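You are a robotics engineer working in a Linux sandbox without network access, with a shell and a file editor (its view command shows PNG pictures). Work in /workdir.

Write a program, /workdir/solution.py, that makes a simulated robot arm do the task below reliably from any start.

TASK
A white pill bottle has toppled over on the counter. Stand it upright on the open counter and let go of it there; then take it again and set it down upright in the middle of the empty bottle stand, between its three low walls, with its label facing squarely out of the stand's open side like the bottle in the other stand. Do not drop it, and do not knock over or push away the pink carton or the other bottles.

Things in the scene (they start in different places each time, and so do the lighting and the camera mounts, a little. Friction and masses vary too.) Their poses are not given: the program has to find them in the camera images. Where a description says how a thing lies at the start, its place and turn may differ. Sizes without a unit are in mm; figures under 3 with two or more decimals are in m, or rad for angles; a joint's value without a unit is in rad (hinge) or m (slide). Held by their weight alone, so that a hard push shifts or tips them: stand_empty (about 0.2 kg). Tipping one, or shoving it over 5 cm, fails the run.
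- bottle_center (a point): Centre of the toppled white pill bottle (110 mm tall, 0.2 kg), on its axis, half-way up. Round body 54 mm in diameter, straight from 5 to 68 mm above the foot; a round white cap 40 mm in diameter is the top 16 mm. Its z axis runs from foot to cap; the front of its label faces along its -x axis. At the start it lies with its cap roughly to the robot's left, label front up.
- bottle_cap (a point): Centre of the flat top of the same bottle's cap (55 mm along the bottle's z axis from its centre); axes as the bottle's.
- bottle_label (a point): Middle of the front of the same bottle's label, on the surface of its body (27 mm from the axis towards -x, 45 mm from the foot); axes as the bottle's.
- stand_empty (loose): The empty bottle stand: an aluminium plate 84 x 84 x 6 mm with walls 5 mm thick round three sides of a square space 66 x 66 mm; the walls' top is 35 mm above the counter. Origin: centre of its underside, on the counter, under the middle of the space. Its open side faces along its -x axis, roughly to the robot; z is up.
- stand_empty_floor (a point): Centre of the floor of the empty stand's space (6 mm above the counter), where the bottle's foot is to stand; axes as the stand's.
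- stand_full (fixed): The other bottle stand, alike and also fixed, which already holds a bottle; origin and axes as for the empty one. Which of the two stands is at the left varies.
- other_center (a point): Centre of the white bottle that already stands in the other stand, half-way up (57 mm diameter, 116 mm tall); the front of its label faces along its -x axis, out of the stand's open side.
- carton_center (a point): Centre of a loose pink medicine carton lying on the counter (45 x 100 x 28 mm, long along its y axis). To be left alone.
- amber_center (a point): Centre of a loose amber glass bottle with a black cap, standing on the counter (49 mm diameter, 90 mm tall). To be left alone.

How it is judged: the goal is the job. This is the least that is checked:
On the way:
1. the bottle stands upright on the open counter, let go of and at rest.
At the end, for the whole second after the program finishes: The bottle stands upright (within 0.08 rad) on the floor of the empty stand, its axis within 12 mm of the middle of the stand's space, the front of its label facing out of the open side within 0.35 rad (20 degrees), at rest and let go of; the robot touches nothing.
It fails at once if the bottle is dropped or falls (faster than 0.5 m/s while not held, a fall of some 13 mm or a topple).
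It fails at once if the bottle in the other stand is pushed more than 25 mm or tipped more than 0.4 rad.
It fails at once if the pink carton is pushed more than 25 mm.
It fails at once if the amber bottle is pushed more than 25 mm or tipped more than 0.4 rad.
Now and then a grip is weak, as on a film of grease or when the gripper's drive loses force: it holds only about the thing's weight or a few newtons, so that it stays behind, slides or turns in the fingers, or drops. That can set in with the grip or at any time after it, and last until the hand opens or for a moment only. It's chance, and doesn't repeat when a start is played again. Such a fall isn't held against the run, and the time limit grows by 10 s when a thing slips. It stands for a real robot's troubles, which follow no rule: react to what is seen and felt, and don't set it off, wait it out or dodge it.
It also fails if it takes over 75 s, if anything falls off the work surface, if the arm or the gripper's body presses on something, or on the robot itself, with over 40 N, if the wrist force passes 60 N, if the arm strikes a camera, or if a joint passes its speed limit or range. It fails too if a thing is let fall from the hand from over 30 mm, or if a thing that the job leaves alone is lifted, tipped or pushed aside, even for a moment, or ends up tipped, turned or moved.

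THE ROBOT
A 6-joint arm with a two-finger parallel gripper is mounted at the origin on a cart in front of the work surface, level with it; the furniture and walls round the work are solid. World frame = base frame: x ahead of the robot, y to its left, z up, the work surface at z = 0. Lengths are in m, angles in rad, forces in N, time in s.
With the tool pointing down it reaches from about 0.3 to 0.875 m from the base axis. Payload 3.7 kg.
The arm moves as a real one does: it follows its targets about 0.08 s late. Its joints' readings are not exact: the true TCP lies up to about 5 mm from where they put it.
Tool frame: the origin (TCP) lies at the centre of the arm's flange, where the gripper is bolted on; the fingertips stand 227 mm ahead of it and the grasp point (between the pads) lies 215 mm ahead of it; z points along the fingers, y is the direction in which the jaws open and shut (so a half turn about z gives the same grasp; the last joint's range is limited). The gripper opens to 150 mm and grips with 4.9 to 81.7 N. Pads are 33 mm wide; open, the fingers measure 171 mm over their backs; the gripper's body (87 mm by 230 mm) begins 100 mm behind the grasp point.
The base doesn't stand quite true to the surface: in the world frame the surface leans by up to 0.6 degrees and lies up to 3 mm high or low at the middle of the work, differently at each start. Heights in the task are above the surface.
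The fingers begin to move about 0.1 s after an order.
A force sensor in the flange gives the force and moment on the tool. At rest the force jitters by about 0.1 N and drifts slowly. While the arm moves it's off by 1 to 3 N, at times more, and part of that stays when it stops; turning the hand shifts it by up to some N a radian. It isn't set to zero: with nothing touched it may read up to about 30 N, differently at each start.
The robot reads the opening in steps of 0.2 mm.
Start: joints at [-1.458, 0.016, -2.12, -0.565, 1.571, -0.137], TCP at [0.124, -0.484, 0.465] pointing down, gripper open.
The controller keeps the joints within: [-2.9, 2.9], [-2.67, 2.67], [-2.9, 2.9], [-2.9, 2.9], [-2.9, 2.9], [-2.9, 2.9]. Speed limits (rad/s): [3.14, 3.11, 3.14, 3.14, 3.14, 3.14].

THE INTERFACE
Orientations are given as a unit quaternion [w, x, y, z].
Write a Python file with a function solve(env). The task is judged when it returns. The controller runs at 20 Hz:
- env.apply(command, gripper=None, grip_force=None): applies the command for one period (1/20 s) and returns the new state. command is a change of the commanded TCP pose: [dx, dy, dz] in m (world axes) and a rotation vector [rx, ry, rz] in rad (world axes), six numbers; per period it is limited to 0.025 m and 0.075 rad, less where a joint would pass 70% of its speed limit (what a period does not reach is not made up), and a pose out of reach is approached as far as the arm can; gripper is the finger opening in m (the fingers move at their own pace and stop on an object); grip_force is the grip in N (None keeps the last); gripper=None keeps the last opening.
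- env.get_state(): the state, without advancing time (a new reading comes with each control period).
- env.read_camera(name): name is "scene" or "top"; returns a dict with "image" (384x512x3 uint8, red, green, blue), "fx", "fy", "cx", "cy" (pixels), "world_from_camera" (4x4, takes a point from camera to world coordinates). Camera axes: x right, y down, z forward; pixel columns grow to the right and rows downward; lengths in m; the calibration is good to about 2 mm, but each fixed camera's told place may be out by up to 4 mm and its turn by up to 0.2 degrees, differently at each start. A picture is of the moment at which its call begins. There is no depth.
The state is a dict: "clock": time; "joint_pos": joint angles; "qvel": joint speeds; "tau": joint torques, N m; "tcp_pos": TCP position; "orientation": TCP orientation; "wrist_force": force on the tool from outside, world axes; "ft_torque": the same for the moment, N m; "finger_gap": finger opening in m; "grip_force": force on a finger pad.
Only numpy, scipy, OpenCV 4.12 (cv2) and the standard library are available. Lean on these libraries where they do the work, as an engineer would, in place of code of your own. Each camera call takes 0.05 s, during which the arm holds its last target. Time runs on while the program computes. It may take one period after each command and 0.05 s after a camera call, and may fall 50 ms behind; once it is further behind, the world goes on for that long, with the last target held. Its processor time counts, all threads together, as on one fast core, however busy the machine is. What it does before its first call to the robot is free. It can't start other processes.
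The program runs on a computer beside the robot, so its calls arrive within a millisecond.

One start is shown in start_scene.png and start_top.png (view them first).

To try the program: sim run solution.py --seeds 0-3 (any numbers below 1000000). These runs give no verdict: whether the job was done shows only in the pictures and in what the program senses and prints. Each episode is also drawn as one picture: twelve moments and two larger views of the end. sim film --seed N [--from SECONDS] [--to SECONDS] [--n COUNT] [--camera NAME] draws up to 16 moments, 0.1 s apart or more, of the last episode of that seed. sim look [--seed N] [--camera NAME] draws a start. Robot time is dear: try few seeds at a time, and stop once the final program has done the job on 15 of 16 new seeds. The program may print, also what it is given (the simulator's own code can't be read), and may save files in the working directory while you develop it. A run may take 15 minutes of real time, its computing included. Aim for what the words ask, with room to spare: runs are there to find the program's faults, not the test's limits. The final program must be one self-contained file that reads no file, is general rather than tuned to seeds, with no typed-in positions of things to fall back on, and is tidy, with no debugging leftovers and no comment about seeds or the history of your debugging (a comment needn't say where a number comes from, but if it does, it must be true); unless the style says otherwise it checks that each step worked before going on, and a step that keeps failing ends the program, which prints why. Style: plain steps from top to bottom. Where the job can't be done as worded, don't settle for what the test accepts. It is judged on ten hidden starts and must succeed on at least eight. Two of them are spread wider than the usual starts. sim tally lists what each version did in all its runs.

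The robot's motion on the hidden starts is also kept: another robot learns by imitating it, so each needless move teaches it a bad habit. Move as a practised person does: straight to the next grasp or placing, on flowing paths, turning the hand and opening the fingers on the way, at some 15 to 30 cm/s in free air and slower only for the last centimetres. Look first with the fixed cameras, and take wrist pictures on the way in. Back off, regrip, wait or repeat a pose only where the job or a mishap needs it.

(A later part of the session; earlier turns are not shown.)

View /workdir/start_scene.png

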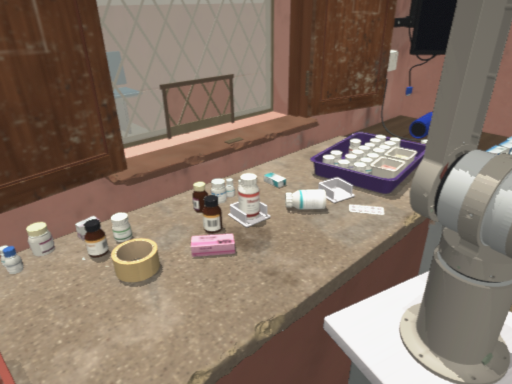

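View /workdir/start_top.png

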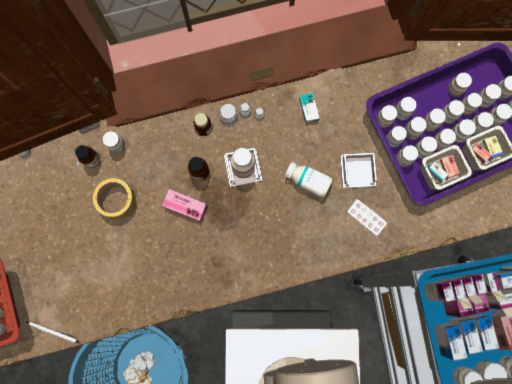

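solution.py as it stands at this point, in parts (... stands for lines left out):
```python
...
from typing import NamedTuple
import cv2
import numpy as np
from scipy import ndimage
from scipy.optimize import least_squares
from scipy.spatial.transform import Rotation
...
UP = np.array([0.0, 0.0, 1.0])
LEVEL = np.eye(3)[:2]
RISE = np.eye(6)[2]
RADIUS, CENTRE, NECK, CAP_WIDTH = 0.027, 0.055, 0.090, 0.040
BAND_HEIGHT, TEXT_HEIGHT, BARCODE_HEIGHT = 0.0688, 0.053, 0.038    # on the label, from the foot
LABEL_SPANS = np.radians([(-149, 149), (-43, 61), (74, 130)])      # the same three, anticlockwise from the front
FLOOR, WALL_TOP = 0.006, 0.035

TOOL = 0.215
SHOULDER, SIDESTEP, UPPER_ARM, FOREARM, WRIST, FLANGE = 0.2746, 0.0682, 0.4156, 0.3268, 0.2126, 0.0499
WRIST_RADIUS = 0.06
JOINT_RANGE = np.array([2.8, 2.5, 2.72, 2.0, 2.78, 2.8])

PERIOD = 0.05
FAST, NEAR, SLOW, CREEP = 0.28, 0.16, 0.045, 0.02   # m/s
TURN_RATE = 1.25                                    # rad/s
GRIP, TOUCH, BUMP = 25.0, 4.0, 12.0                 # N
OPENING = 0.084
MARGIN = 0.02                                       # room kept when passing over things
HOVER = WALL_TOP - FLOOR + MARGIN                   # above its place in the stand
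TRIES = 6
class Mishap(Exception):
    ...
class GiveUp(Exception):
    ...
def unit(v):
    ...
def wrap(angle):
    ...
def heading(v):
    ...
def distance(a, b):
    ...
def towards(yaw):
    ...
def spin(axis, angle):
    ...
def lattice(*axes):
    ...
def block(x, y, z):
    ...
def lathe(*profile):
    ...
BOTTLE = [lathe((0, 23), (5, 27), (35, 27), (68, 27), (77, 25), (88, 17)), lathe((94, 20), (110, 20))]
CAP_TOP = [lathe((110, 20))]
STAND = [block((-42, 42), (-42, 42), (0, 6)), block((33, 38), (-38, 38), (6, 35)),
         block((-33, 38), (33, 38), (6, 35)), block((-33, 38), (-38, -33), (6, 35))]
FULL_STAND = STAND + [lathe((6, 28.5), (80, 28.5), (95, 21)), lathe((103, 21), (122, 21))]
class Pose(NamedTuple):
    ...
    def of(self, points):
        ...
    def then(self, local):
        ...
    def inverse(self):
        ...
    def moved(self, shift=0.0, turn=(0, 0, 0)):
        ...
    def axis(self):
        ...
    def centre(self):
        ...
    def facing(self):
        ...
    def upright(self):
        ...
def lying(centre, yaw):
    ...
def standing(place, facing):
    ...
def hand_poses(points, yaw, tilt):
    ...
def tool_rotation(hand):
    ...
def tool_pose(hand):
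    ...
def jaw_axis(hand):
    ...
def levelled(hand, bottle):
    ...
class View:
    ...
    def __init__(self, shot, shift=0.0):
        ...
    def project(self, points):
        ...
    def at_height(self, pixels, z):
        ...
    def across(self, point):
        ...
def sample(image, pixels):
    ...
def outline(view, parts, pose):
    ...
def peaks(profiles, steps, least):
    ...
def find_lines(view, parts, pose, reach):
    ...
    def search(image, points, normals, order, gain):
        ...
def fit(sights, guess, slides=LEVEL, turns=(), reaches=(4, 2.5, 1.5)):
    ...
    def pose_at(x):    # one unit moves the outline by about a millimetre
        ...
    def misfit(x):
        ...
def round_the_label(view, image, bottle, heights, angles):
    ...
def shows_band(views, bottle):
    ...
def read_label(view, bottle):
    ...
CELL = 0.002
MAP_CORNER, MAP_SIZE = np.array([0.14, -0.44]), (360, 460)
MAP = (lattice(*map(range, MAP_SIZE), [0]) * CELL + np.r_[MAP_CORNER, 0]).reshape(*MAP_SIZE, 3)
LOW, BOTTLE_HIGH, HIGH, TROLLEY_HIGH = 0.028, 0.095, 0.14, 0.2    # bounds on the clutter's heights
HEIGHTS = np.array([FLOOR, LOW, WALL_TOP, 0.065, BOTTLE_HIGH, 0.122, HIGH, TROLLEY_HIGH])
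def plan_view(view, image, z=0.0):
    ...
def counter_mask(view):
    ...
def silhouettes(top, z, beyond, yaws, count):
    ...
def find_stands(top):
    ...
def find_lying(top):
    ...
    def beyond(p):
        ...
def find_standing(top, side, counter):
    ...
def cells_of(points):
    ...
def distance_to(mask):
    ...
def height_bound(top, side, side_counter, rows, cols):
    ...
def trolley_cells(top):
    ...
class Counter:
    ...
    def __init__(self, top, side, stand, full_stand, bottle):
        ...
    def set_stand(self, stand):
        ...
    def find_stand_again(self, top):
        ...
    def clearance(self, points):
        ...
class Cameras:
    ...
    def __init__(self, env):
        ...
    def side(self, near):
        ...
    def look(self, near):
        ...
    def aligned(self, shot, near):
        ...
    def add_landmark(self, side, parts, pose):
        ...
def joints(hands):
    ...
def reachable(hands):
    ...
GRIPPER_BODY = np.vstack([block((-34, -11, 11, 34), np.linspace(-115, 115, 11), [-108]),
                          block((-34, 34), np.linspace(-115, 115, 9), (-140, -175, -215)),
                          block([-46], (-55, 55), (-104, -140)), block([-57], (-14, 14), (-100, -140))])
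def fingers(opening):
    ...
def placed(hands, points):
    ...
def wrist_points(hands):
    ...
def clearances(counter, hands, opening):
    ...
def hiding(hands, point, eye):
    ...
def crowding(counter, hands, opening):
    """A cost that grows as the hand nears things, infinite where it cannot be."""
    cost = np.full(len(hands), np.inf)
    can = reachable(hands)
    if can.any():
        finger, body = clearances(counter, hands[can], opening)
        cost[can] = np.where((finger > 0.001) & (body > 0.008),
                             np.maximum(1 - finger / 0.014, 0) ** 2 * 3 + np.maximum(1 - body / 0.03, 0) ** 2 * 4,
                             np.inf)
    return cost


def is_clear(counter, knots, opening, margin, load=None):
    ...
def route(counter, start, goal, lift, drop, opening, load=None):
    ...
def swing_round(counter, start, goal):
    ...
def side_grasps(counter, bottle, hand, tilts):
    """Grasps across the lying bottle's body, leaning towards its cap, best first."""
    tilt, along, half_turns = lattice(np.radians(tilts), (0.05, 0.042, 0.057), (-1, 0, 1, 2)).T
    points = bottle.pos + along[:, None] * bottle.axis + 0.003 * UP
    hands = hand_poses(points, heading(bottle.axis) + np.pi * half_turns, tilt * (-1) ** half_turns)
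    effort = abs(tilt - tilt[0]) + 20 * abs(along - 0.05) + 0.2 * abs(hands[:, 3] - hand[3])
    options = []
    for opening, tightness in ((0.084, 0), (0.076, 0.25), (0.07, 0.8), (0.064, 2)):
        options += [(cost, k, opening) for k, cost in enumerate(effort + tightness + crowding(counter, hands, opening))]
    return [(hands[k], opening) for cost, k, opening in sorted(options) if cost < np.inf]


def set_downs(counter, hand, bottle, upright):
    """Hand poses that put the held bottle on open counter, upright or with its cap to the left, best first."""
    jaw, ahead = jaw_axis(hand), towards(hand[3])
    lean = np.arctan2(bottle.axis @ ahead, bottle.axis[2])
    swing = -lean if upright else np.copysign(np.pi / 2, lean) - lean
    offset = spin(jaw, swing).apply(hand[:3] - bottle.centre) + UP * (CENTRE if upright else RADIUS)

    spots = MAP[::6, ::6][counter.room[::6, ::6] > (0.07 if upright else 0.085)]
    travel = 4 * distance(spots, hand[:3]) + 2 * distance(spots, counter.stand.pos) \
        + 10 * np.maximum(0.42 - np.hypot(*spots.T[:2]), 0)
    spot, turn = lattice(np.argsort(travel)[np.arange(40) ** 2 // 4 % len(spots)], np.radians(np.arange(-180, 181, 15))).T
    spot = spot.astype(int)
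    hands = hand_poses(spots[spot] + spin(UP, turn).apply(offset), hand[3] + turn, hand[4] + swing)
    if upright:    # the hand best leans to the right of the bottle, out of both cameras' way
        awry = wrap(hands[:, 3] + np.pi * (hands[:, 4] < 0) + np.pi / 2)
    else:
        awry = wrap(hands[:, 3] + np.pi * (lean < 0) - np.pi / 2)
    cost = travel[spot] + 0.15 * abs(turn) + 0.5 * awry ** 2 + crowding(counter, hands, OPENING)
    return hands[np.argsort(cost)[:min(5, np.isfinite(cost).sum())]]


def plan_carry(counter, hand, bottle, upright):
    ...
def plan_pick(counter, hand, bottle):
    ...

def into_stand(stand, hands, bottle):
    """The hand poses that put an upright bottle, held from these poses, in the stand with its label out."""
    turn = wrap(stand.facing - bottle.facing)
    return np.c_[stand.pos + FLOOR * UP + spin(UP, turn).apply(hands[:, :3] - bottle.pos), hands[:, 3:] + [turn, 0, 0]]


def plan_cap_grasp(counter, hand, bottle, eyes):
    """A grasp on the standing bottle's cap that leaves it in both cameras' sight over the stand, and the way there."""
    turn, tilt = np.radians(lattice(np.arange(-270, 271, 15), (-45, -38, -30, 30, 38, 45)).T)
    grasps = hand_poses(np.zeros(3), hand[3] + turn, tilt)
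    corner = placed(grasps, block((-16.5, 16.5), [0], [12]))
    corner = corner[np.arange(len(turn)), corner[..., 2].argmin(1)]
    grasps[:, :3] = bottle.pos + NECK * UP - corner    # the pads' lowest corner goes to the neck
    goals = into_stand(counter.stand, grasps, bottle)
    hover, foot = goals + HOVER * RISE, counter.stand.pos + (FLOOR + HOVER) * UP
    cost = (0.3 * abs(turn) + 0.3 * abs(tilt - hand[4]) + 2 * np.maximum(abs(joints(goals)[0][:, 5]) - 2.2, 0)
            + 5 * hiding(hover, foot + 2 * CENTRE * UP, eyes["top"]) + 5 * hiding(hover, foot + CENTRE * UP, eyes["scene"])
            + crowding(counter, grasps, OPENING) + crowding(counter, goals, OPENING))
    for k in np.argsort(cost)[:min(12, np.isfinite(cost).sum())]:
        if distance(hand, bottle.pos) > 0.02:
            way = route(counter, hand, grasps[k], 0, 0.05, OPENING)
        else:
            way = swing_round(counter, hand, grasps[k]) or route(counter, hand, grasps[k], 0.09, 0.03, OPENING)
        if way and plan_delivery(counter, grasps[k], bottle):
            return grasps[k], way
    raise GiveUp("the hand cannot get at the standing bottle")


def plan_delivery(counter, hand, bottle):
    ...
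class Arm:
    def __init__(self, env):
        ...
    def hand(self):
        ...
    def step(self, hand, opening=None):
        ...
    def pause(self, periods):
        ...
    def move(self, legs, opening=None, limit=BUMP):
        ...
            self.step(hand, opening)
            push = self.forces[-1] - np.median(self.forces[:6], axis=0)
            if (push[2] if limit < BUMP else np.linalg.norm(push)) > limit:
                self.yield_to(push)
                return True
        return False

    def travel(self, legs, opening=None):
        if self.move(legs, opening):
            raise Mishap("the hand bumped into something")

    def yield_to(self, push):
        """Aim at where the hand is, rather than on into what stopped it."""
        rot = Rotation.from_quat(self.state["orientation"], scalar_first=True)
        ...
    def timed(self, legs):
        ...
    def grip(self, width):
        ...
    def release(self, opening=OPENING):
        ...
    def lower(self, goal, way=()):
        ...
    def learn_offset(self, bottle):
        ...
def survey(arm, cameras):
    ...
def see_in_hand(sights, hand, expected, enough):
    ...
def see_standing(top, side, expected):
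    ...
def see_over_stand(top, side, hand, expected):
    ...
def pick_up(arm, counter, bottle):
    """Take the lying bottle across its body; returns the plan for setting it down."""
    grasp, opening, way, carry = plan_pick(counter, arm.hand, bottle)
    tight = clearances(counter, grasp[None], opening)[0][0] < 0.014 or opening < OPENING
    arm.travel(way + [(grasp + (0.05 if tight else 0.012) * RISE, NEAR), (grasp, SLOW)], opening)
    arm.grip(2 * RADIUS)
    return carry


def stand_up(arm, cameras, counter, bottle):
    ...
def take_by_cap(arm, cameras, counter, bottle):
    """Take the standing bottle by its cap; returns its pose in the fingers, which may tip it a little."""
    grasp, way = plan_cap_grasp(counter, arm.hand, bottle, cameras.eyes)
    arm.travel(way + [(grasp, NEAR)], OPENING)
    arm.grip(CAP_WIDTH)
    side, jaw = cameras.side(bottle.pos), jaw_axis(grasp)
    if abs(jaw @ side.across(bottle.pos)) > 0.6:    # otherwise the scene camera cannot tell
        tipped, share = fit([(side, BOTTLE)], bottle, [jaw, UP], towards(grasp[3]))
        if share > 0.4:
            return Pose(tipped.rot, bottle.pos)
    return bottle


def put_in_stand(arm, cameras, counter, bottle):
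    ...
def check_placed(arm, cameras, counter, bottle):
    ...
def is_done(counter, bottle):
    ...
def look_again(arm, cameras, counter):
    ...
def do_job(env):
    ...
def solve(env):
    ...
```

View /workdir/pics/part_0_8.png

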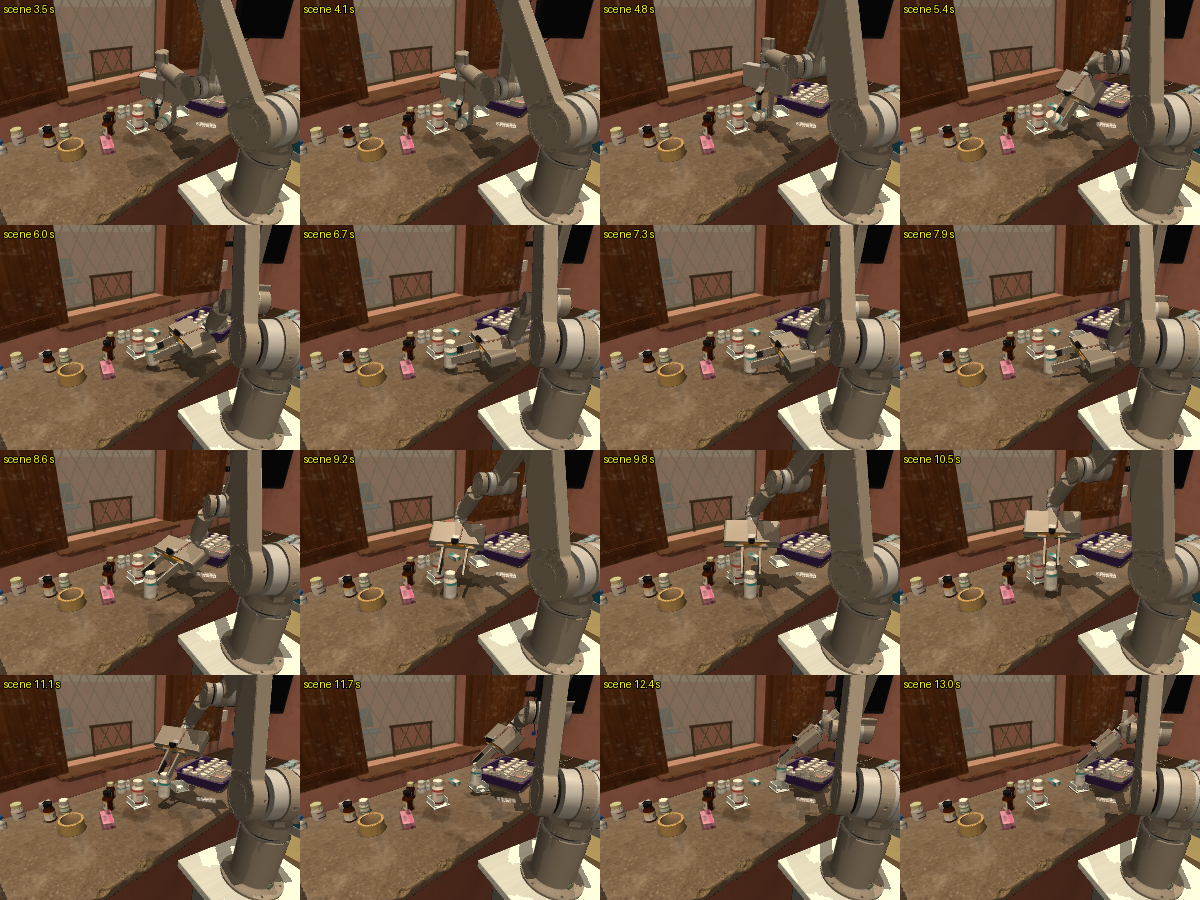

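```bash
cd /workdir; sed -i 's/0.28, 0.16, 0.045, 0.02   # m\/s/0.28, 0.16, 0.045, 0.014  # m\/s/' solution.py
cat > mk.sh <<'E'
# mk.sh name grip_index delay duration extra_gap
cat solution.py wrap_tail.py > $1.py
cat >> $1.py <<X

def _HOOK(s,g,f):
    G=getattr(s,'grips',[]); t=s.get_state()['clock']
    if len(G)==$2 and not hasattr(s,'done') and t>=G[-1]+$3:
        if not hasattr(s,'w'): s.w=s.get_state()['finger_gap']+$5; s.t0=t; print('   ** loosen at',t)
        if g: s.done=1; return g,f
        if t<s.t0+$4: return s.w,f
        s.done=1; return 0.0,f
    return g,f
X
E
rm logs/*; sh mk.sh a 1 0 0.5 0.003; sh mk.sh b 1 0.85 0.35 0.003; sh mk.sh c 2 0.9 0.3 0.003; sh mk.sh d 2 1.35 0.3 0.003
(sim run a.py --seeds 1; sim run b.py --seeds 2; sim run c.py --seeds 4; sim run d.py --seeds 7) 2>&1 | grep -v "^1 run"
```

```text
seed 1: ran (24.71 s, 0.76 s of it while the program computed)
  peaks (forces smoothed over 0.04 s; joint_speed as a share of its limit): {'wrist_N': 17.1, 'joint_speed': 0.49}
  printed:
          label turned 0.314
     0.42 survey pos [ 0.468  -0.0276  0.027 ] axis [-0.3107  0.9505  0.    ] facing 0.316 STAND pos [0.5829 0.0473 0.    ] axis [0. 0. 1.] facing 3.097
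     4.53 grip gap 0.0524 force 25.0 hand [0.4525 0.0199 0.03   1.8867 0.7854 0.    ]
       ** loosen at 4.5333
    Looking again: the bottle slipped in the fingers.
          label turned 0.288
     9.06 look_again pos [ 0.4676 -0.0279  0.027 ] axis [-0.3054  0.9522  0.    ] facing 0.310
          vs stand: d [-115.3196  -75.1856   27.    ] yaw -2.787
    11.81 grip gap 0.0524 force 25.0 hand [0.4524 0.0197 0.03   1.8811 0.7854 0.    ]
    13.81 see_in_hand pos [0.4387 0.0431 0.0228] axis [ 0.0006 -0.0018  1.    ] facing -0.973
    15.01 lower short by -0.0 mm hand [ 0.4416  0.0369  0.0522  1.8811 -0.7854  0.    ]
          offset [0.8725 1.4953 0.    ]
    15.41 stand_up pos [0.4396 0.0432 0.    ] axis [0. 0. 1.] facing -0.973
    17.71 grip gap 0.0395 force 25.0 hand [ 0.437   0.0415  0.1102  3.7137 -0.7854  0.    ]
    17.76 take_by_cap pos [0.4396 0.0432 0.    ] axis [0. 0. 1.] facing -0.973
    20.41 see_in_hand pos [0.5791 0.0488 0.0534] axis [-0.001  -0.0137  0.9999] facing 3.097
          label turned -0.026
    22.16 lower short by -1.6 mm hand [ 0.587   0.0502  0.1162  1.5262 -0.7854 -0.    ]
    22.56 put_in_stand pos [0.5829 0.0473 0.006 ] axis [0. 0. 1.] facing 3.097
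          label turned 0.000
    23.41 check_placed pos [0.5864 0.048  0.006 ] axis [0. 0. 1.] facing 3.097
          vs stand: d [3.4675 0.7066 6.    ] yaw 0.000
    The bottle stands in the stand, label out.
    end 23.41 shares [0.73, 0.98, 0.86, 0.63, 0.66, 0.66, 0.67, 0.58, 0.98, 0.59, 0.58]
    /workdir/logs/1799220833_2021.pkl
seed 1 drawn, picture: /workdir/pics/film_24_1.png
seed 2: ran (26.05 s, 0.8 s of it while the program computed)
  peaks (forces smoothed over 0.04 s; joint_speed as a share of its limit): {'wrist_N': 4.64, 'joint_speed': 0.45}
  printed:
          label turned 0.288
     0.44 survey pos [0.4976 0.0354 0.027 ] axis [-0.2045  0.9789 -0.    ] facing 0.206 STAND pos [ 0.5959  0.0654 -0.    ] axis [0. 0. 1.] facing 2.874
     4.39 grip gap 0.0524 force 24.9 hand [0.4874 0.0843 0.03   1.7768 0.7854 0.    ]
       ** loosen at 5.2417
    Looking again: the bottle slipped in the fingers.
          label turned 0.236
     9.89 look_again pos [0.4969 0.0597 0.027 ] axis [-0.1795  0.9838  0.    ] facing 0.181
          vs stand: d [-98.9754  -5.6742  27.    ] yaw -2.694
    12.94 grip gap 0.0524 force 25.0 hand [0.488  0.1089 0.03   1.7513 0.6981 0.    ]
    14.94 see_in_hand pos [0.4907 0.113  0.0262] axis [-0.0034  0.0186  0.9998] facing -1.155
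    16.14 lower short by 0.5 mm hand [ 0.4887  0.1087  0.0498  1.7513 -0.8727  0.    ]
          offset [4.0545 0.0079 0.    ]
    16.54 stand_up pos [0.4885 0.1148 0.    ] axis [0. 0. 1.] facing -1.155
    19.09 grip gap 0.0396 force 25.0 hand [ 0.486   0.1128  0.1102  3.8457 -0.7854  0.    ]
    19.14 take_by_cap pos [0.4885 0.1148 0.    ] axis [0. 0. 1.] facing -1.155
    21.74 see_in_hand pos [0.5957 0.0662 0.0519] axis [-0.      0.0004  1.    ] facing 2.874
          label turned 0.079
    23.49 lower short by -1.9 mm hand [ 0.5966  0.0675  0.1173  1.513  -0.7854  0.    ]
    23.84 put_in_stand pos [0.5959 0.0654 0.006 ] axis [0. 0. 1.] facing 2.874
          label turned -0.026
    24.69 check_placed pos [0.6009 0.0627 0.006 ] axis [0. 0. 1.] facing 2.848
          vs stand: d [ 4.9587 -2.642   6.    ] yaw -0.026
    The bottle stands in the stand, label out.
    end 24.69 shares [0.71, 0.9, 0.67, 0.65, 0.64, 0.71, 0.64, 0.85, 0.95, 0.73, 0.71]
    /workdir/logs/1799220880_2040.pkl
seed 2 drawn, picture: /workdir/pics/film_25_2.png
seed 4: ran (34.39 s, 1.24 s of it while the program computed)
  peaks (forces smoothed over 0.04 s; joint_speed as a share of its limit): {'wrist_N': 8.26, 'joint_speed': 0.57}
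  printed:
          label turned 0.314
     0.41 survey pos [ 0.4464 -0.1044  0.027 ] axis [0.0421 0.9991 0.    ] facing -0.042 STAND pos [0.5762 0.1298 0.    ] axis [0. 0. 1.] facing 2.940
     4.01 grip gap 0.0524 force 25.0 hand [ 0.4486 -0.0544  0.03    1.5287  0.7854  0.    ]
     6.01 see_in_hand pos [0.4751 0.0339 0.0243] axis [0.0009 0.0211 0.9998] facing -1.299
     7.21 lower short by 0.1 mm hand [ 0.4763  0.0367  0.0513  1.5287 -0.7854  0.    ]
          offset [-2.1884  0.5433  0.    ]
     7.61 stand_up pos [0.4761 0.0376 0.    ] axis [0. 0. 1.] facing -1.299
    10.26 grip gap 0.0398 force 25.0 hand [ 0.4733  0.0361  0.1102  3.6231 -0.7854  0.    ]
    10.31 take_by_cap pos [0.4761 0.0376 0.    ] axis [0. 0. 1.] facing -1.299
       ** loosen at 11.1583
    Looking again: the bottle slipped in the fingers.
          label turned 0.864
    16.44 look_again pos [0.3724 0.1214 0.027 ] axis [0.3359 0.9419 0.    ] facing -0.343
          vs stand: d [-210.7629  -11.5841   27.    ] yaw 2.953
    19.74 grip gap 0.0529 force 25.0 hand [0.3892 0.1685 0.03   1.2282 0.7854 0.    ]
    21.84 see_in_hand pos [0.4155 0.1544 0.021 ] axis [0.0028 0.0343 0.9994] facing -0.787
    22.99 lower short by -0.4 mm hand [ 0.4159  0.1569  0.0544  1.49   -0.7854  0.    ]
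          offset [-1.8519  0.5161  0.    ]
    23.39 stand_up pos [ 0.4163  0.1574 -0.    ] axis [0. 0. 1.] facing -0.787
    27.24 grip gap 0.0398 force 25.0 hand [ 0.4145  0.1547  0.1102  4.108  -0.7854  0.    ]
    27.29 take_by_cap pos [ 0.4163  0.1574 -0.    ] axis [0. 0. 1.] facing -0.787
    30.19 see_in_hand pos [0.5822 0.1319 0.0543] axis [-0.      0.0004  1.    ] facing 2.987
          label turned -0.079
    31.84 lower short by -0.1 mm hand [ 0.5842  0.1372  0.1168  1.6778 -0.7854  0.    ]
    32.19 put_in_stand pos [0.5832 0.133  0.006 ] axis [0. 0. 1.] facing 2.987
          label turned -0.052
    33.04 check_placed pos [0.5873 0.132  0.006 ] axis [0. 0. 1.] facing 2.935
          vs stand: d [ 4.1107 -0.9444  6.    ] yaw -0.052
    The bottle stands in the stand, label out.
    end 33.04 shares [0.64, 1.0, 0.72, 0.56, 0.93, 0.68, 0.65, 0.62, 0.79, 0.61, 0.74, 0.98, 0.53, 0.55]
    /workdir/logs/1799220938_2061.pkl
seed 4 drawn, picture: /workdir/pics/film_26_4.png
seed 7: stopped at 18.80 s: the force at the wrist passed 60 N (18.8 s, 0.72 s of it while the program computed)
  peaks (forces smoothed over 0.04 s; joint_speed as a share of its limit): {'wrist_N': 65.23, 'joint_speed': 0.47}
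  printed:
          label turned 0.262
     0.36 survey pos [0.44   0.0429 0.027 ] axis [ 0.1868  0.9824 -0.    ] facing -0.188 STAND pos [ 0.5777  0.0579 -0.    ] axis [0. 0. 1.] facing -2.948
     4.21 grip gap 0.0524 force 25.0 hand [0.4493 0.092  0.03   1.3829 0.6981 0.    ]
     6.21 see_in_hand pos [0.4539 0.0847 0.0244] axis [0.0023 0.0119 0.9999] facing -1.497
     7.36 lower short by 0.6 mm hand [ 0.4517  0.0851  0.0515  1.3829 -0.8727  0.    ]
          offset [2.9113 0.7572 0.    ]
     7.76 stand_up pos [0.4526 0.0869 0.    ] axis [0. 0. 1.] facing -1.497
    10.36 grip gap 0.0396 force 25.0 hand [ 0.4495  0.0875  0.1102  2.9537 -0.7854  0.    ]
    10.41 take_by_cap pos [0.4526 0.0869 0.    ] axis [-0.0047 -0.0248  0.9997] facing -1.497
       ** loosen at 11.7083
    Looking again: the bottle slipped in the fingers.
          label turned 0.785
    15.70 look_again pos [ 0.6661 -0.0087  0.027 ] axis [-0.8789 -0.477   0.    ] facing 2.068
          vs stand: d [ 88.4438 -66.5741  27.    ] yaw -1.267
seed 7 drawn, picture: /workdir/pics/film_27_7.png
```

```bash
cd /workdir; sim film --seed 7 --from 11.5 --to 18.8 --n 16; python3 - <<'E'
import pickle,glob,numpy as np
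from scipy.spatial.transform import Rotation as R
np.set_printoptions(precision=1,suppress=True,linewidth=170)
for f in sorted(glob.glob('/workdir/logs/*')):
    log,_=pickle.load(open(f,'rb')); print(f)
    p=log[0][0]['tcp_pos']*0+np.array([ 0.12362945, -0.48450683,  0.46507288]); r=R.from_quat([-3.44743181e-04,  7.89686155e-01, -6.13510838e-01, -3.32159274e-04],scalar_first=True); pg=0
    for s,c,g in log:
        p=p+c[:3]; r=R.from_rotvec(c[3:])*r
        if s['grip_force']>10 and pg<10: print(' meas-cmd at grip',s['clock'],(s['tcp_pos']+R.from_quat(s['orientation'],scalar_first=True).apply([0,0,.215])-p-r.apply([0,0,.215]))*1000)
        pg=s['grip_force']
E
ls logs
```

View /workdir/pics/film_27_7.png

```text
picture: /workdir/pics/part_1_7.png
/workdir/logs/1799220833_2021.pkl
 meas-cmd at grip 4.4833 [ 0.2 -0.   0.9]
 meas-cmd at grip 11.7583 [ 0.2 -0.1  0.8]
 meas-cmd at grip 17.6583 [0.3 0.1 0.4]
/workdir/logs/1799220880_2040.pkl
 meas-cmd at grip 4.3417 [ 0.1 -0.   0.7]
 meas-cmd at grip 12.8917 [ 0.2 -0.1  0.8]
 meas-cmd at grip 19.0417 [0.3 0.  0.5]
/workdir/logs/1799220938_2061.pkl
 meas-cmd at grip 3.9583 [ 0.1 -0.1  0.8]
 meas-cmd at grip 10.2083 [0.3 0.  0.4]
 meas-cmd at grip 19.6917 [ 0.1 -0.   0.7]
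 meas-cmd at grip 27.1917 [ 0.5 -0.1  0.6]
1799220833_2021.pkl
1799220880_2040.pkl
1799220938_2061.pkl
```

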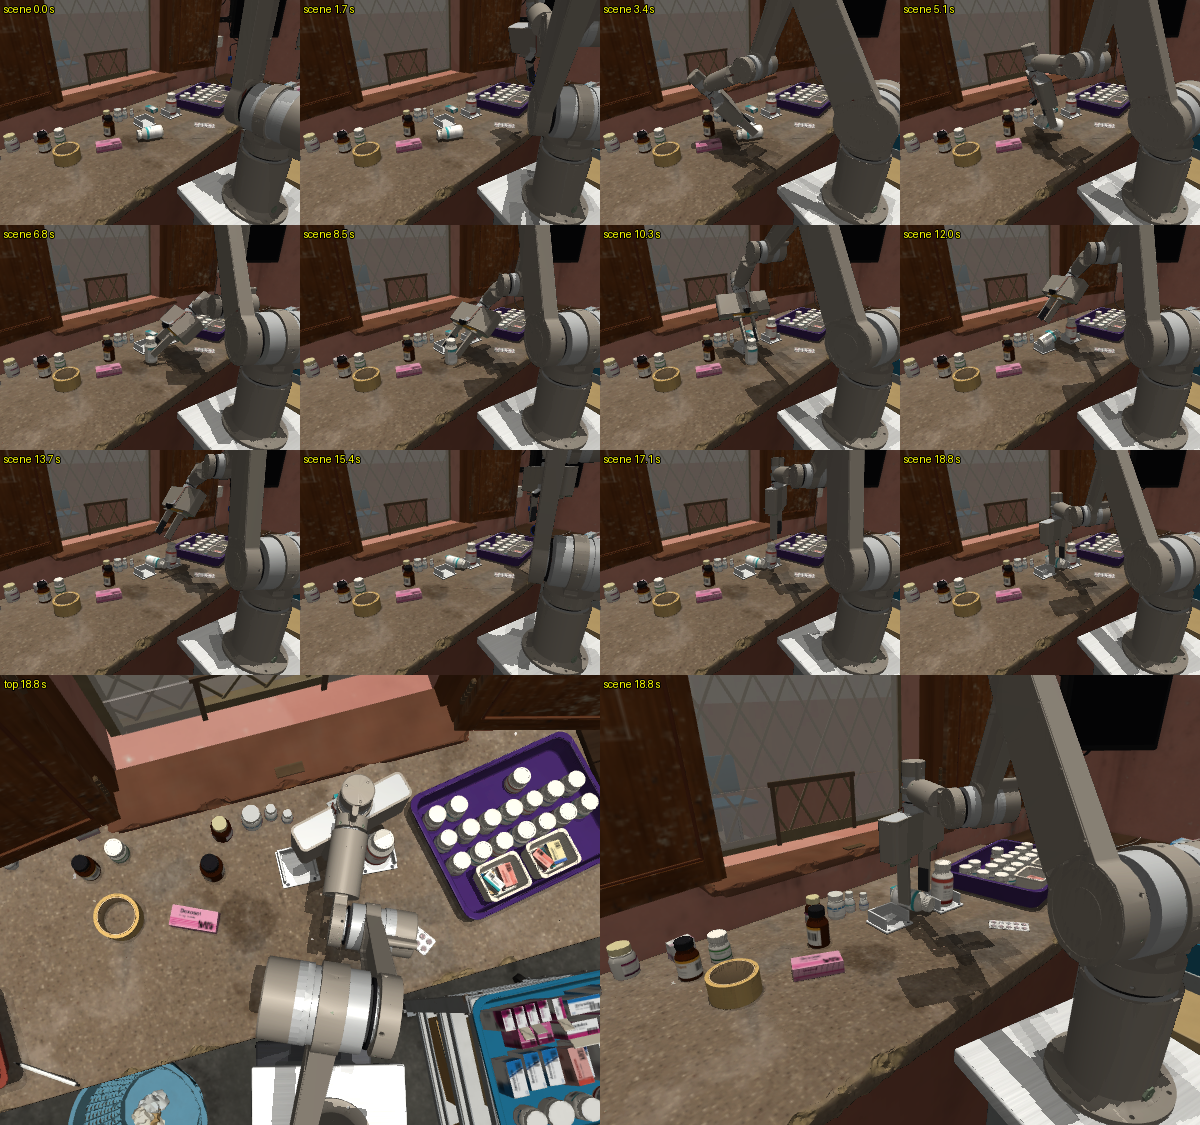

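```bash
cd /workdir; sim film --seed 7 --from 14.6 --to 18.8 --n 9 --camera top
```

View /workdir/pics/part_2_7.png

```text
picture: /workdir/pics/part_2_7.png
```

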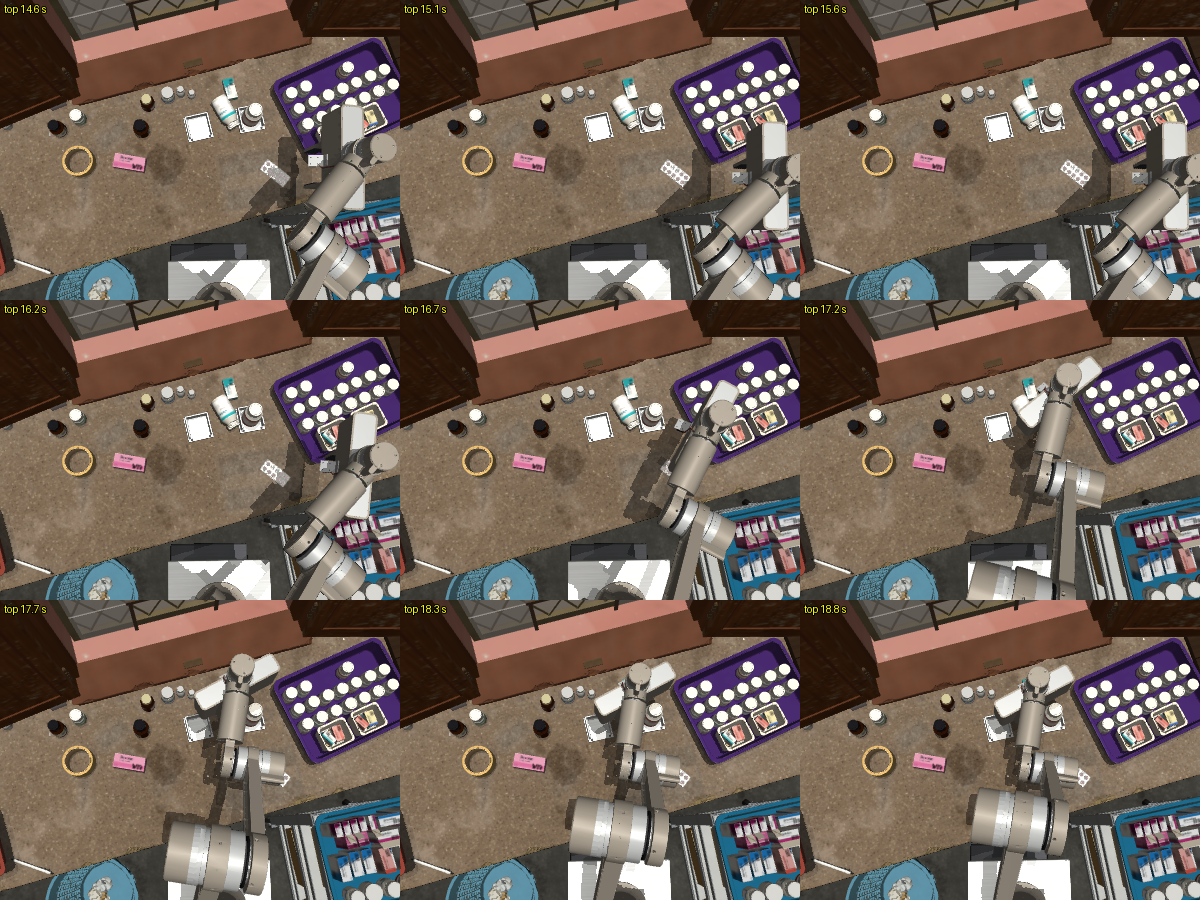

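```bash
cd /workdir; python3 - <<'E'
exec(open('/workdir/ed.py').read())
rep("(0.05, 0.042, 0.057)","(0.05, 0.042, 0.057, 0.033, 0.024)")
rep("(finger > 0.001)","(finger > 0.002)")
rep("np.maximum(1 - finger / 0.014, 0) ** 2 * 3","np.maximum(1 - finger / 0.016, 0) ** 2 * 5")
sub("    tight = clearances","    arm.grip(2 * RADIUS)",'''    if clearances(counter, grasp[None], opening)[0][0] > 0.012 and opening == OPENING:
        arm.travel(way + [(grasp + 0.012 * RISE, NEAR), (grasp, SLOW)], opening)
    else:    # a fingertip might land on something
        arm.travel(way + [(grasp + 0.045 * RISE, NEAR), (grasp + 0.033 * RISE, SLOW)], opening)
        arm.travel([(grasp, CREEP)], limit=TOUCH)
''')
rep('''    def travel(self, legs, opening=None):
        if self.move(legs, opening):''','''    def travel(self, legs, opening=None, limit=BUMP):
        if self.move(legs, opening, limit):''')
rep('''    if upright:    # the hand best leans to the right of the bottle, out of both cameras' way
        awry = wrap(hands[:, 3] + np.pi * (hands[:, 4] < 0) + np.pi / 2)''','''    if upright:    # the hand best leans right and a little back: that leaves both cameras a view
        awry = wrap(hands[:, 3] + np.pi * (hands[:, 4] < 0) + np.radians(110))''')
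rep("0.5 * awry ** 2","awry ** 2")
rep('''            + crowding(counter, grasps, OPENING)''','''            + 0.6 * ~tipping_shows(grasps, eyes["scene"])
            + crowding(counter, grasps, OPENING)''')
rep('''def plan_cap_grasp''','''def tipping_shows(hands, eye):
    """Whether a camera sees a bottle's tipping along the jaws' axis from the side, rather than end on."""
    return abs(np.cos(heading((hands[..., :3] - eye).T) - hands[..., 3])) > 0.6


def plan_cap_grasp''')
rep('''    if abs(jaw @ side.across(bottle.pos)) > 0.6:    # otherwise the scene camera cannot tell
''','''    if tipping_shows(grasp, side.eye):
''')
save()
E
OMP_NUM_THREADS=1 OPENBLAS_NUM_THREADS=1 python3 t3.py | grep -v "^   " | cut -c1-190; rm logs/*; cat solution.py wrap_tail.py > dev.py; sim run dev.py --seeds 100-105 > r1.txt; grep -vE "label turned|offset|put_in_stand|check_placed|stand_up|survey" r1.txt
```

```text
0 0.41 0.08 0.03 grasp [1.319 0.785 0.   ] goal [ 0.463 -0.059  0.05   1.319 -0.785  0.   ] cap [ 0.11   2.628 -0.785  0.   ] 1 final [ 0.565  0.034  0.116  1.237 -0.785  0.   ] [0.056 0.047
1 0.38 0.08 0.03 grasp [1.887 0.785 0.   ] goal [ 0.451 -0.023  0.05   1.101 -0.785  0.   ] cap [ 0.11   2.672 -0.785  0.   ] 1 final [ 0.584  0.05   0.116  1.29  -0.785  0.   ] [0.042 0.059
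2 0.39 0.06 0.02 grasp [1.778 0.785 0.   ] goal [ 0.475  0.085  0.05   1.254 -0.785  0.   ] cap [ 0.11   3.087 -0.785  0.   ] 1 final [ 0.597  0.069  0.116  1.357 -0.785  0.   ] [0.028 0.079
3 0.39 0.07 0.03 grasp [1.469 0.785 0.   ] goal [ 0.463 -0.047  0.05   1.207 -0.785  0.   ] cap [ 0.11   3.04  -0.785  0.   ] 1 final [ 0.589  0.078  0.116  1.447 -0.785  0.   ] [0.03  0.073
4 0.36 0.08 0.02 grasp [1.53  0.785 0.   ] goal [ 0.451  0.049  0.05   1.268 -0.785  0.   ] cap [ 0.11   3.362 -0.785  0.   ] 1 final [ 0.576  0.133  0.116  1.657 -0.785  0.   ] [0.026 0.059
5 0.37 0.06 0.03 grasp [1.356 0.785 0.   ] goal [ 0.403 -0.023  0.05   1.356 -0.785  0.   ] cap [ 0.11   2.665 -0.785  0.   ] 1 final [ 0.509 -0.176  0.116  0.769 -0.785  0.   ] [0.022 0.028
6 0.37 0.08 0.02 grasp [1.89  0.785 0.   ] goal [ 0.427  0.073  0.05   1.366 -0.785  0.   ] cap [ 0.11   2.675 -0.785  0.   ] 1 final [ 0.5   -0.081  0.116  1.026 -0.785  0.   ] [0.061 0.045
7 0.37 0.06 0.02 grasp [1.385 0.698 0.   ] goal [ 0.451  0.085  0.05   1.385 -0.873  0.   ] cap [ 0.11   2.956 -0.785  0.   ] 1 final [ 0.578  0.061  0.116  1.555 -0.785  0.   ] [0.045 0.071
8 0.39 0.08 0.03 grasp [2.119 0.175 0.   ] goal [ 0.355  0.109  0.042  1.334 -1.396  0.   ] cap [ 0.11   2.643 -0.785  0.   ] 1 final [ 0.581 -0.139  0.116  0.992 -0.785  0.   ] [0.027 0.028
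9 0.42 0.09 0.03 grasp [1.922 0.785 0.   ] goal [ 0.416  0.121  0.05   1.66  -0.785  0.   ] cap [ 0.11   2.446 -0.785  0.   ] 1 final [ 0.525 -0.177  0.116  0.803 -0.785  0.   ] [0.019 0.028
10 0.41 0.07 0.04 grasp [1.388 0.349 0.   ] goal [ 0.439 -0.011  0.05   1.388 -1.222  0.   ] cap [ 0.11   3.22  -0.785  0.   ] 3 final [ 0.492  0.138  0.116  1.82  -0.785  0.   ] [0.044 0.08
11 0.38 0.07 0.03 grasp [1.152 0.175 0.   ] goal [ 0.392  0.133  0.042  1.413 -1.396  0.   ] cap [ 0.11   2.984 -0.785  0.   ] 1 final [ 0.553 -0.054  0.116  1.141 -0.785  0.   ] [0.061 0.04
seed 100: ran (16.34 s, 0.44 s of it while the program computed)
  peaks (forces smoothed over 0.04 s; joint_speed as a share of its limit): {'wrist_N': 9.18, 'joint_speed': 0.52}
  printed:
     4.22 grip gap 0.0524 force 25.0 hand [ 0.5438 -0.017   0.03    1.2944  0.3491  0.    ]
     6.62 see_in_hand pos [0.4661 0.0493 0.0325] axis [0.0074 0.026  0.9996] facing -1.559
     7.97 lower short by 0.4 mm hand [ 0.4638  0.049   0.0435  1.2944 -1.2217  0.    ]
     9.93 grip gap 0.0393 force 25.0 hand [ 0.4657  0.0537  0.1102  2.0798 -0.7854  0.    ]
     9.97 take_by_cap pos [0.4673 0.0509 0.    ] axis [-0.0332 -0.0185  0.9993] facing -1.559
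    11.88 see_in_hand pos [ 0.5639 -0.1781  0.0529] axis [0.002  0.0018 1.    ] facing -2.888
    13.72 lower short by -2.9 mm hand [ 0.5641 -0.1663  0.1152  0.8553 -0.7854  0.038 ]
          vs stand: d [0.9072 0.9613 6.    ] yaw 0.026
    The bottle stands in the stand, label out.
    end 14.97 shares [0.7, 0.98, 0.77, 0.63, 0.55, 0.83, 0.53, 0.85, 0.98, 0.54, 0.52]
    /workdir/logs/1799221133_2185.pkl
seed 101: ran (17.3 s, 0.5 s of it while the program computed)
  peaks (forces smoothed over 0.04 s; joint_speed as a share of its limit): {'wrist_N': 3.7, 'joint_speed': 0.54}
  printed:
     4.30 grip gap 0.0524 force 25.0 hand [ 0.5102 -0.0239  0.03    1.7756  0.7854  0.    ]
     6.45 see_in_hand pos [ 0.5044 -0.0169  0.0204] axis [0.0144 0.022  0.9997] facing -1.863
     7.80 lower short by -3.6 mm hand [ 0.4983 -0.0228  0.0516  0.9902 -0.7854  0.    ]
    10.90 grip gap 0.0393 force 25.0 hand [ 0.5016 -0.0132  0.1102  2.8228 -0.7854  0.    ]
    10.95 take_by_cap pos [ 0.5046 -0.0142  0.    ] axis [-0.0016 -0.0049  1.    ] facing -1.863
    13.05 see_in_hand pos [0.6061 0.079  0.0524] axis [0.0022 0.0196 0.9998] facing 3.057
    14.75 lower short by -1.5 mm hand [ 0.6024  0.0821  0.1173  1.5125 -0.7854  0.0052]
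          vs stand: d [-0.9023  0.4112  6.    ] yaw -0.026
    The bottle stands in the stand, label out.
    end 16.00 shares [0.65, 0.98, 0.58, 0.68, 0.66, 0.74, 0.66, 0.68, 0.95, 0.58, 0.55]
    /workdir/logs/1799221119_2189.pkl
seed 102: ran (17.34 s, 0.39 s of it while the program computed)
  peaks (forces smoothed over 0.04 s; joint_speed as a share of its limit): {'wrist_N': 5.73, 'joint_speed': 0.5}
  printed:
     4.34 grip gap 0.0524 force 25.0 hand [0.4634 0.0707 0.03   1.3702 0.7854 0.    ]
     6.34 see_in_hand pos [0.4557 0.1003 0.0253] axis [0.0048 0.0238 0.9997] facing -1.483
     7.59 lower short by -0.5 mm hand [ 0.4517  0.0972  0.0498  1.3702 -0.7854  0.    ]
    10.89 grip gap 0.0393 force 25.0 hand [ 0.452   0.1032  0.1102  3.2028 -0.7854  0.    ]
    10.94 take_by_cap pos [0.4552 0.1034 0.    ] axis [ 0.0007 -0.0109  0.9999] facing -1.483
    13.04 see_in_hand pos [0.6003 0.082  0.0518] axis [-0.0002  0.021   0.9998] facing -3.108
    14.79 lower short by -2.0 mm hand [ 0.6035  0.0841  0.1174  1.5262 -0.7854  0.011 ]
          vs stand: d [ 2.026  -0.4716  6.    ] yaw -0.052
    The bottle stands in the stand, label out.
    end 16.04 shares [0.69, 0.79, 0.73, 0.67, 0.69, 0.74, 0.71, 0.62, 1.0, 0.57, 0.42]
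    /workdir/logs/1799221121_2192.pkl
seed 103: ran (17.57 s, 0.53 s of it while the program computed)
  peaks (forces smoothed over 0.04 s; joint_speed as a share of its limit): {'wrist_N': 29.25, 'joint_speed': 0.48}
  printed:
     4.08 grip gap 0.0524 force 25.0 hand [ 0.4705 -0.0706  0.03    2.1611  0.1745  0.    ]
     6.28 see_in_hand pos [0.3553 0.1301 0.0225] axis [0.0001 0.0007 1.    ] facing -1.478
     7.67 lower short by -3.5 mm hand [ 0.3557  0.1212  0.0231  1.3757 -1.3963  0.    ]
    11.07 grip gap 0.0393 force 25.0 hand [ 0.3495  0.133   0.1096  2.6847 -0.6632  0.    ]
    11.12 take_by_cap pos [0.3545 0.1305 0.    ] axis [0.0028 0.0057 1.    ] facing -1.478
    13.28 see_in_hand pos [ 0.5569 -0.1582  0.0517] axis [0.0005 0.001  1.    ] facing -3.044
    15.03 lower short by -2.3 mm hand [ 0.5605 -0.1566  0.1167  1.1712 -0.6632 -0.0064]
          vs stand: d [0.9105 0.327  6.    ] yaw 0.000
    The bottle stands in the stand, label out.
    end 16.27 shares [0.67, 0.98, 0.73, 0.62, 0.54, 0.79, 0.53, 0.73, 0.95, 0.53, 0.49]
    /workdir/logs/1799221118_2190.pkl
seed 104: ran (20.16 s, 0.41 s of it while the program computed)
  peaks (forces smoothed over 0.04 s; joint_speed as a share of its limit): {'wrist_N': 6.91, 'joint_speed': 0.49}
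  printed:
     7.16 grip gap 0.0524 force 25.0 hand [0.4844 0.165  0.03   1.4611 0.2618 0.    ]
     9.81 see_in_hand pos [0.462  0.1127 0.0275] axis [0.0017 0.0151 0.9999] facing -1.392
    11.01 lower short by 0.8 mm hand [ 0.4638  0.1087  0.0556  1.4611 -1.309   0.    ]
    13.56 grip gap 0.0396 force 24.8 hand [ 0.4586  0.1139  0.1102  3.0319 -0.7854  0.    ]
    13.61 take_by_cap pos [0.4618 0.1136 0.    ] axis [-0.0022 -0.0201  0.9998] facing -1.392
    15.91 see_in_hand pos [ 0.5564 -0.023   0.0542] axis [0.0062 0.0173 0.9998] facing 3.087
    17.66 lower short by -1.5 mm hand [ 0.5596 -0.0162  0.1155  1.2804 -0.7854  0.0202]
          vs stand: d [ 3.0201 -0.1424  6.    ] yaw 0.000
    The bottle stands in the stand, label out.
    end 18.86 shares [0.7, 0.86, 0.71, 0.68, 0.67, 0.77, 0.62, 0.74, 0.93, 0.59, 0.56]
    /workdir/logs/1799221147_2230.pkl
seed 105: ran (17.91 s, 0.46 s of it while the program computed)
  peaks (forces smoothed over 0.04 s; joint_speed as a share of its limit): {'wrist_N': 4.72, 'joint_speed': 0.5}
  printed:
     4.96 grip gap 0.0524 force 25.0 hand [0.4404 0.1511 0.03   1.9777 0.7854 0.    ]
     7.06 see_in_hand pos [0.4461 0.1466 0.0244] axis [0.0017 0.0147 0.9999] facing -1.399
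     8.21 lower short by 0.7 mm hand [ 0.4396  0.1448  0.0516  1.4541 -0.7854  0.    ]
    11.51 grip gap 0.0396 force 24.6 hand [ 0.4424  0.1475  0.1102  3.2867 -0.7854  0.    ]
    11.56 take_by_cap pos [0.4456 0.148  0.    ] axis [ 0.0027 -0.0186  0.9998] facing -1.399
    13.76 see_in_hand pos [0.5677 0.0674 0.0555] axis [0.     0.0057 1.    ] facing -3.123
    15.36 lower short by 0.5 mm hand [ 0.5687  0.072   0.1161  1.6156 -0.7854  0.0188]
          vs stand: d [0.6129 0.3458 6.    ] yaw 0.000
    The bottle stands in the stand, label out.
    end 16.56 shares [0.63, 0.95, 0.53, 0.67, 0.62, 0.79, 0.58, 0.72, 0.95, 0.56, 0.57]
    /workdir/logs/1799221159_2233.pkl
seed 100 drawn, picture: /workdir/pics/film_33_100.png
seed 101 drawn, picture: /workdir/pics/film_33_101.png
seed 102 drawn, picture: /workdir/pics/film_33_102.png
seed 103 drawn, picture: /workdir/pics/film_33_103.png
seed 104 drawn, picture: /workdir/pics/film_33_104.png
seed 105 drawn, picture: /workdir/pics/film_33_105.png
6 run
```

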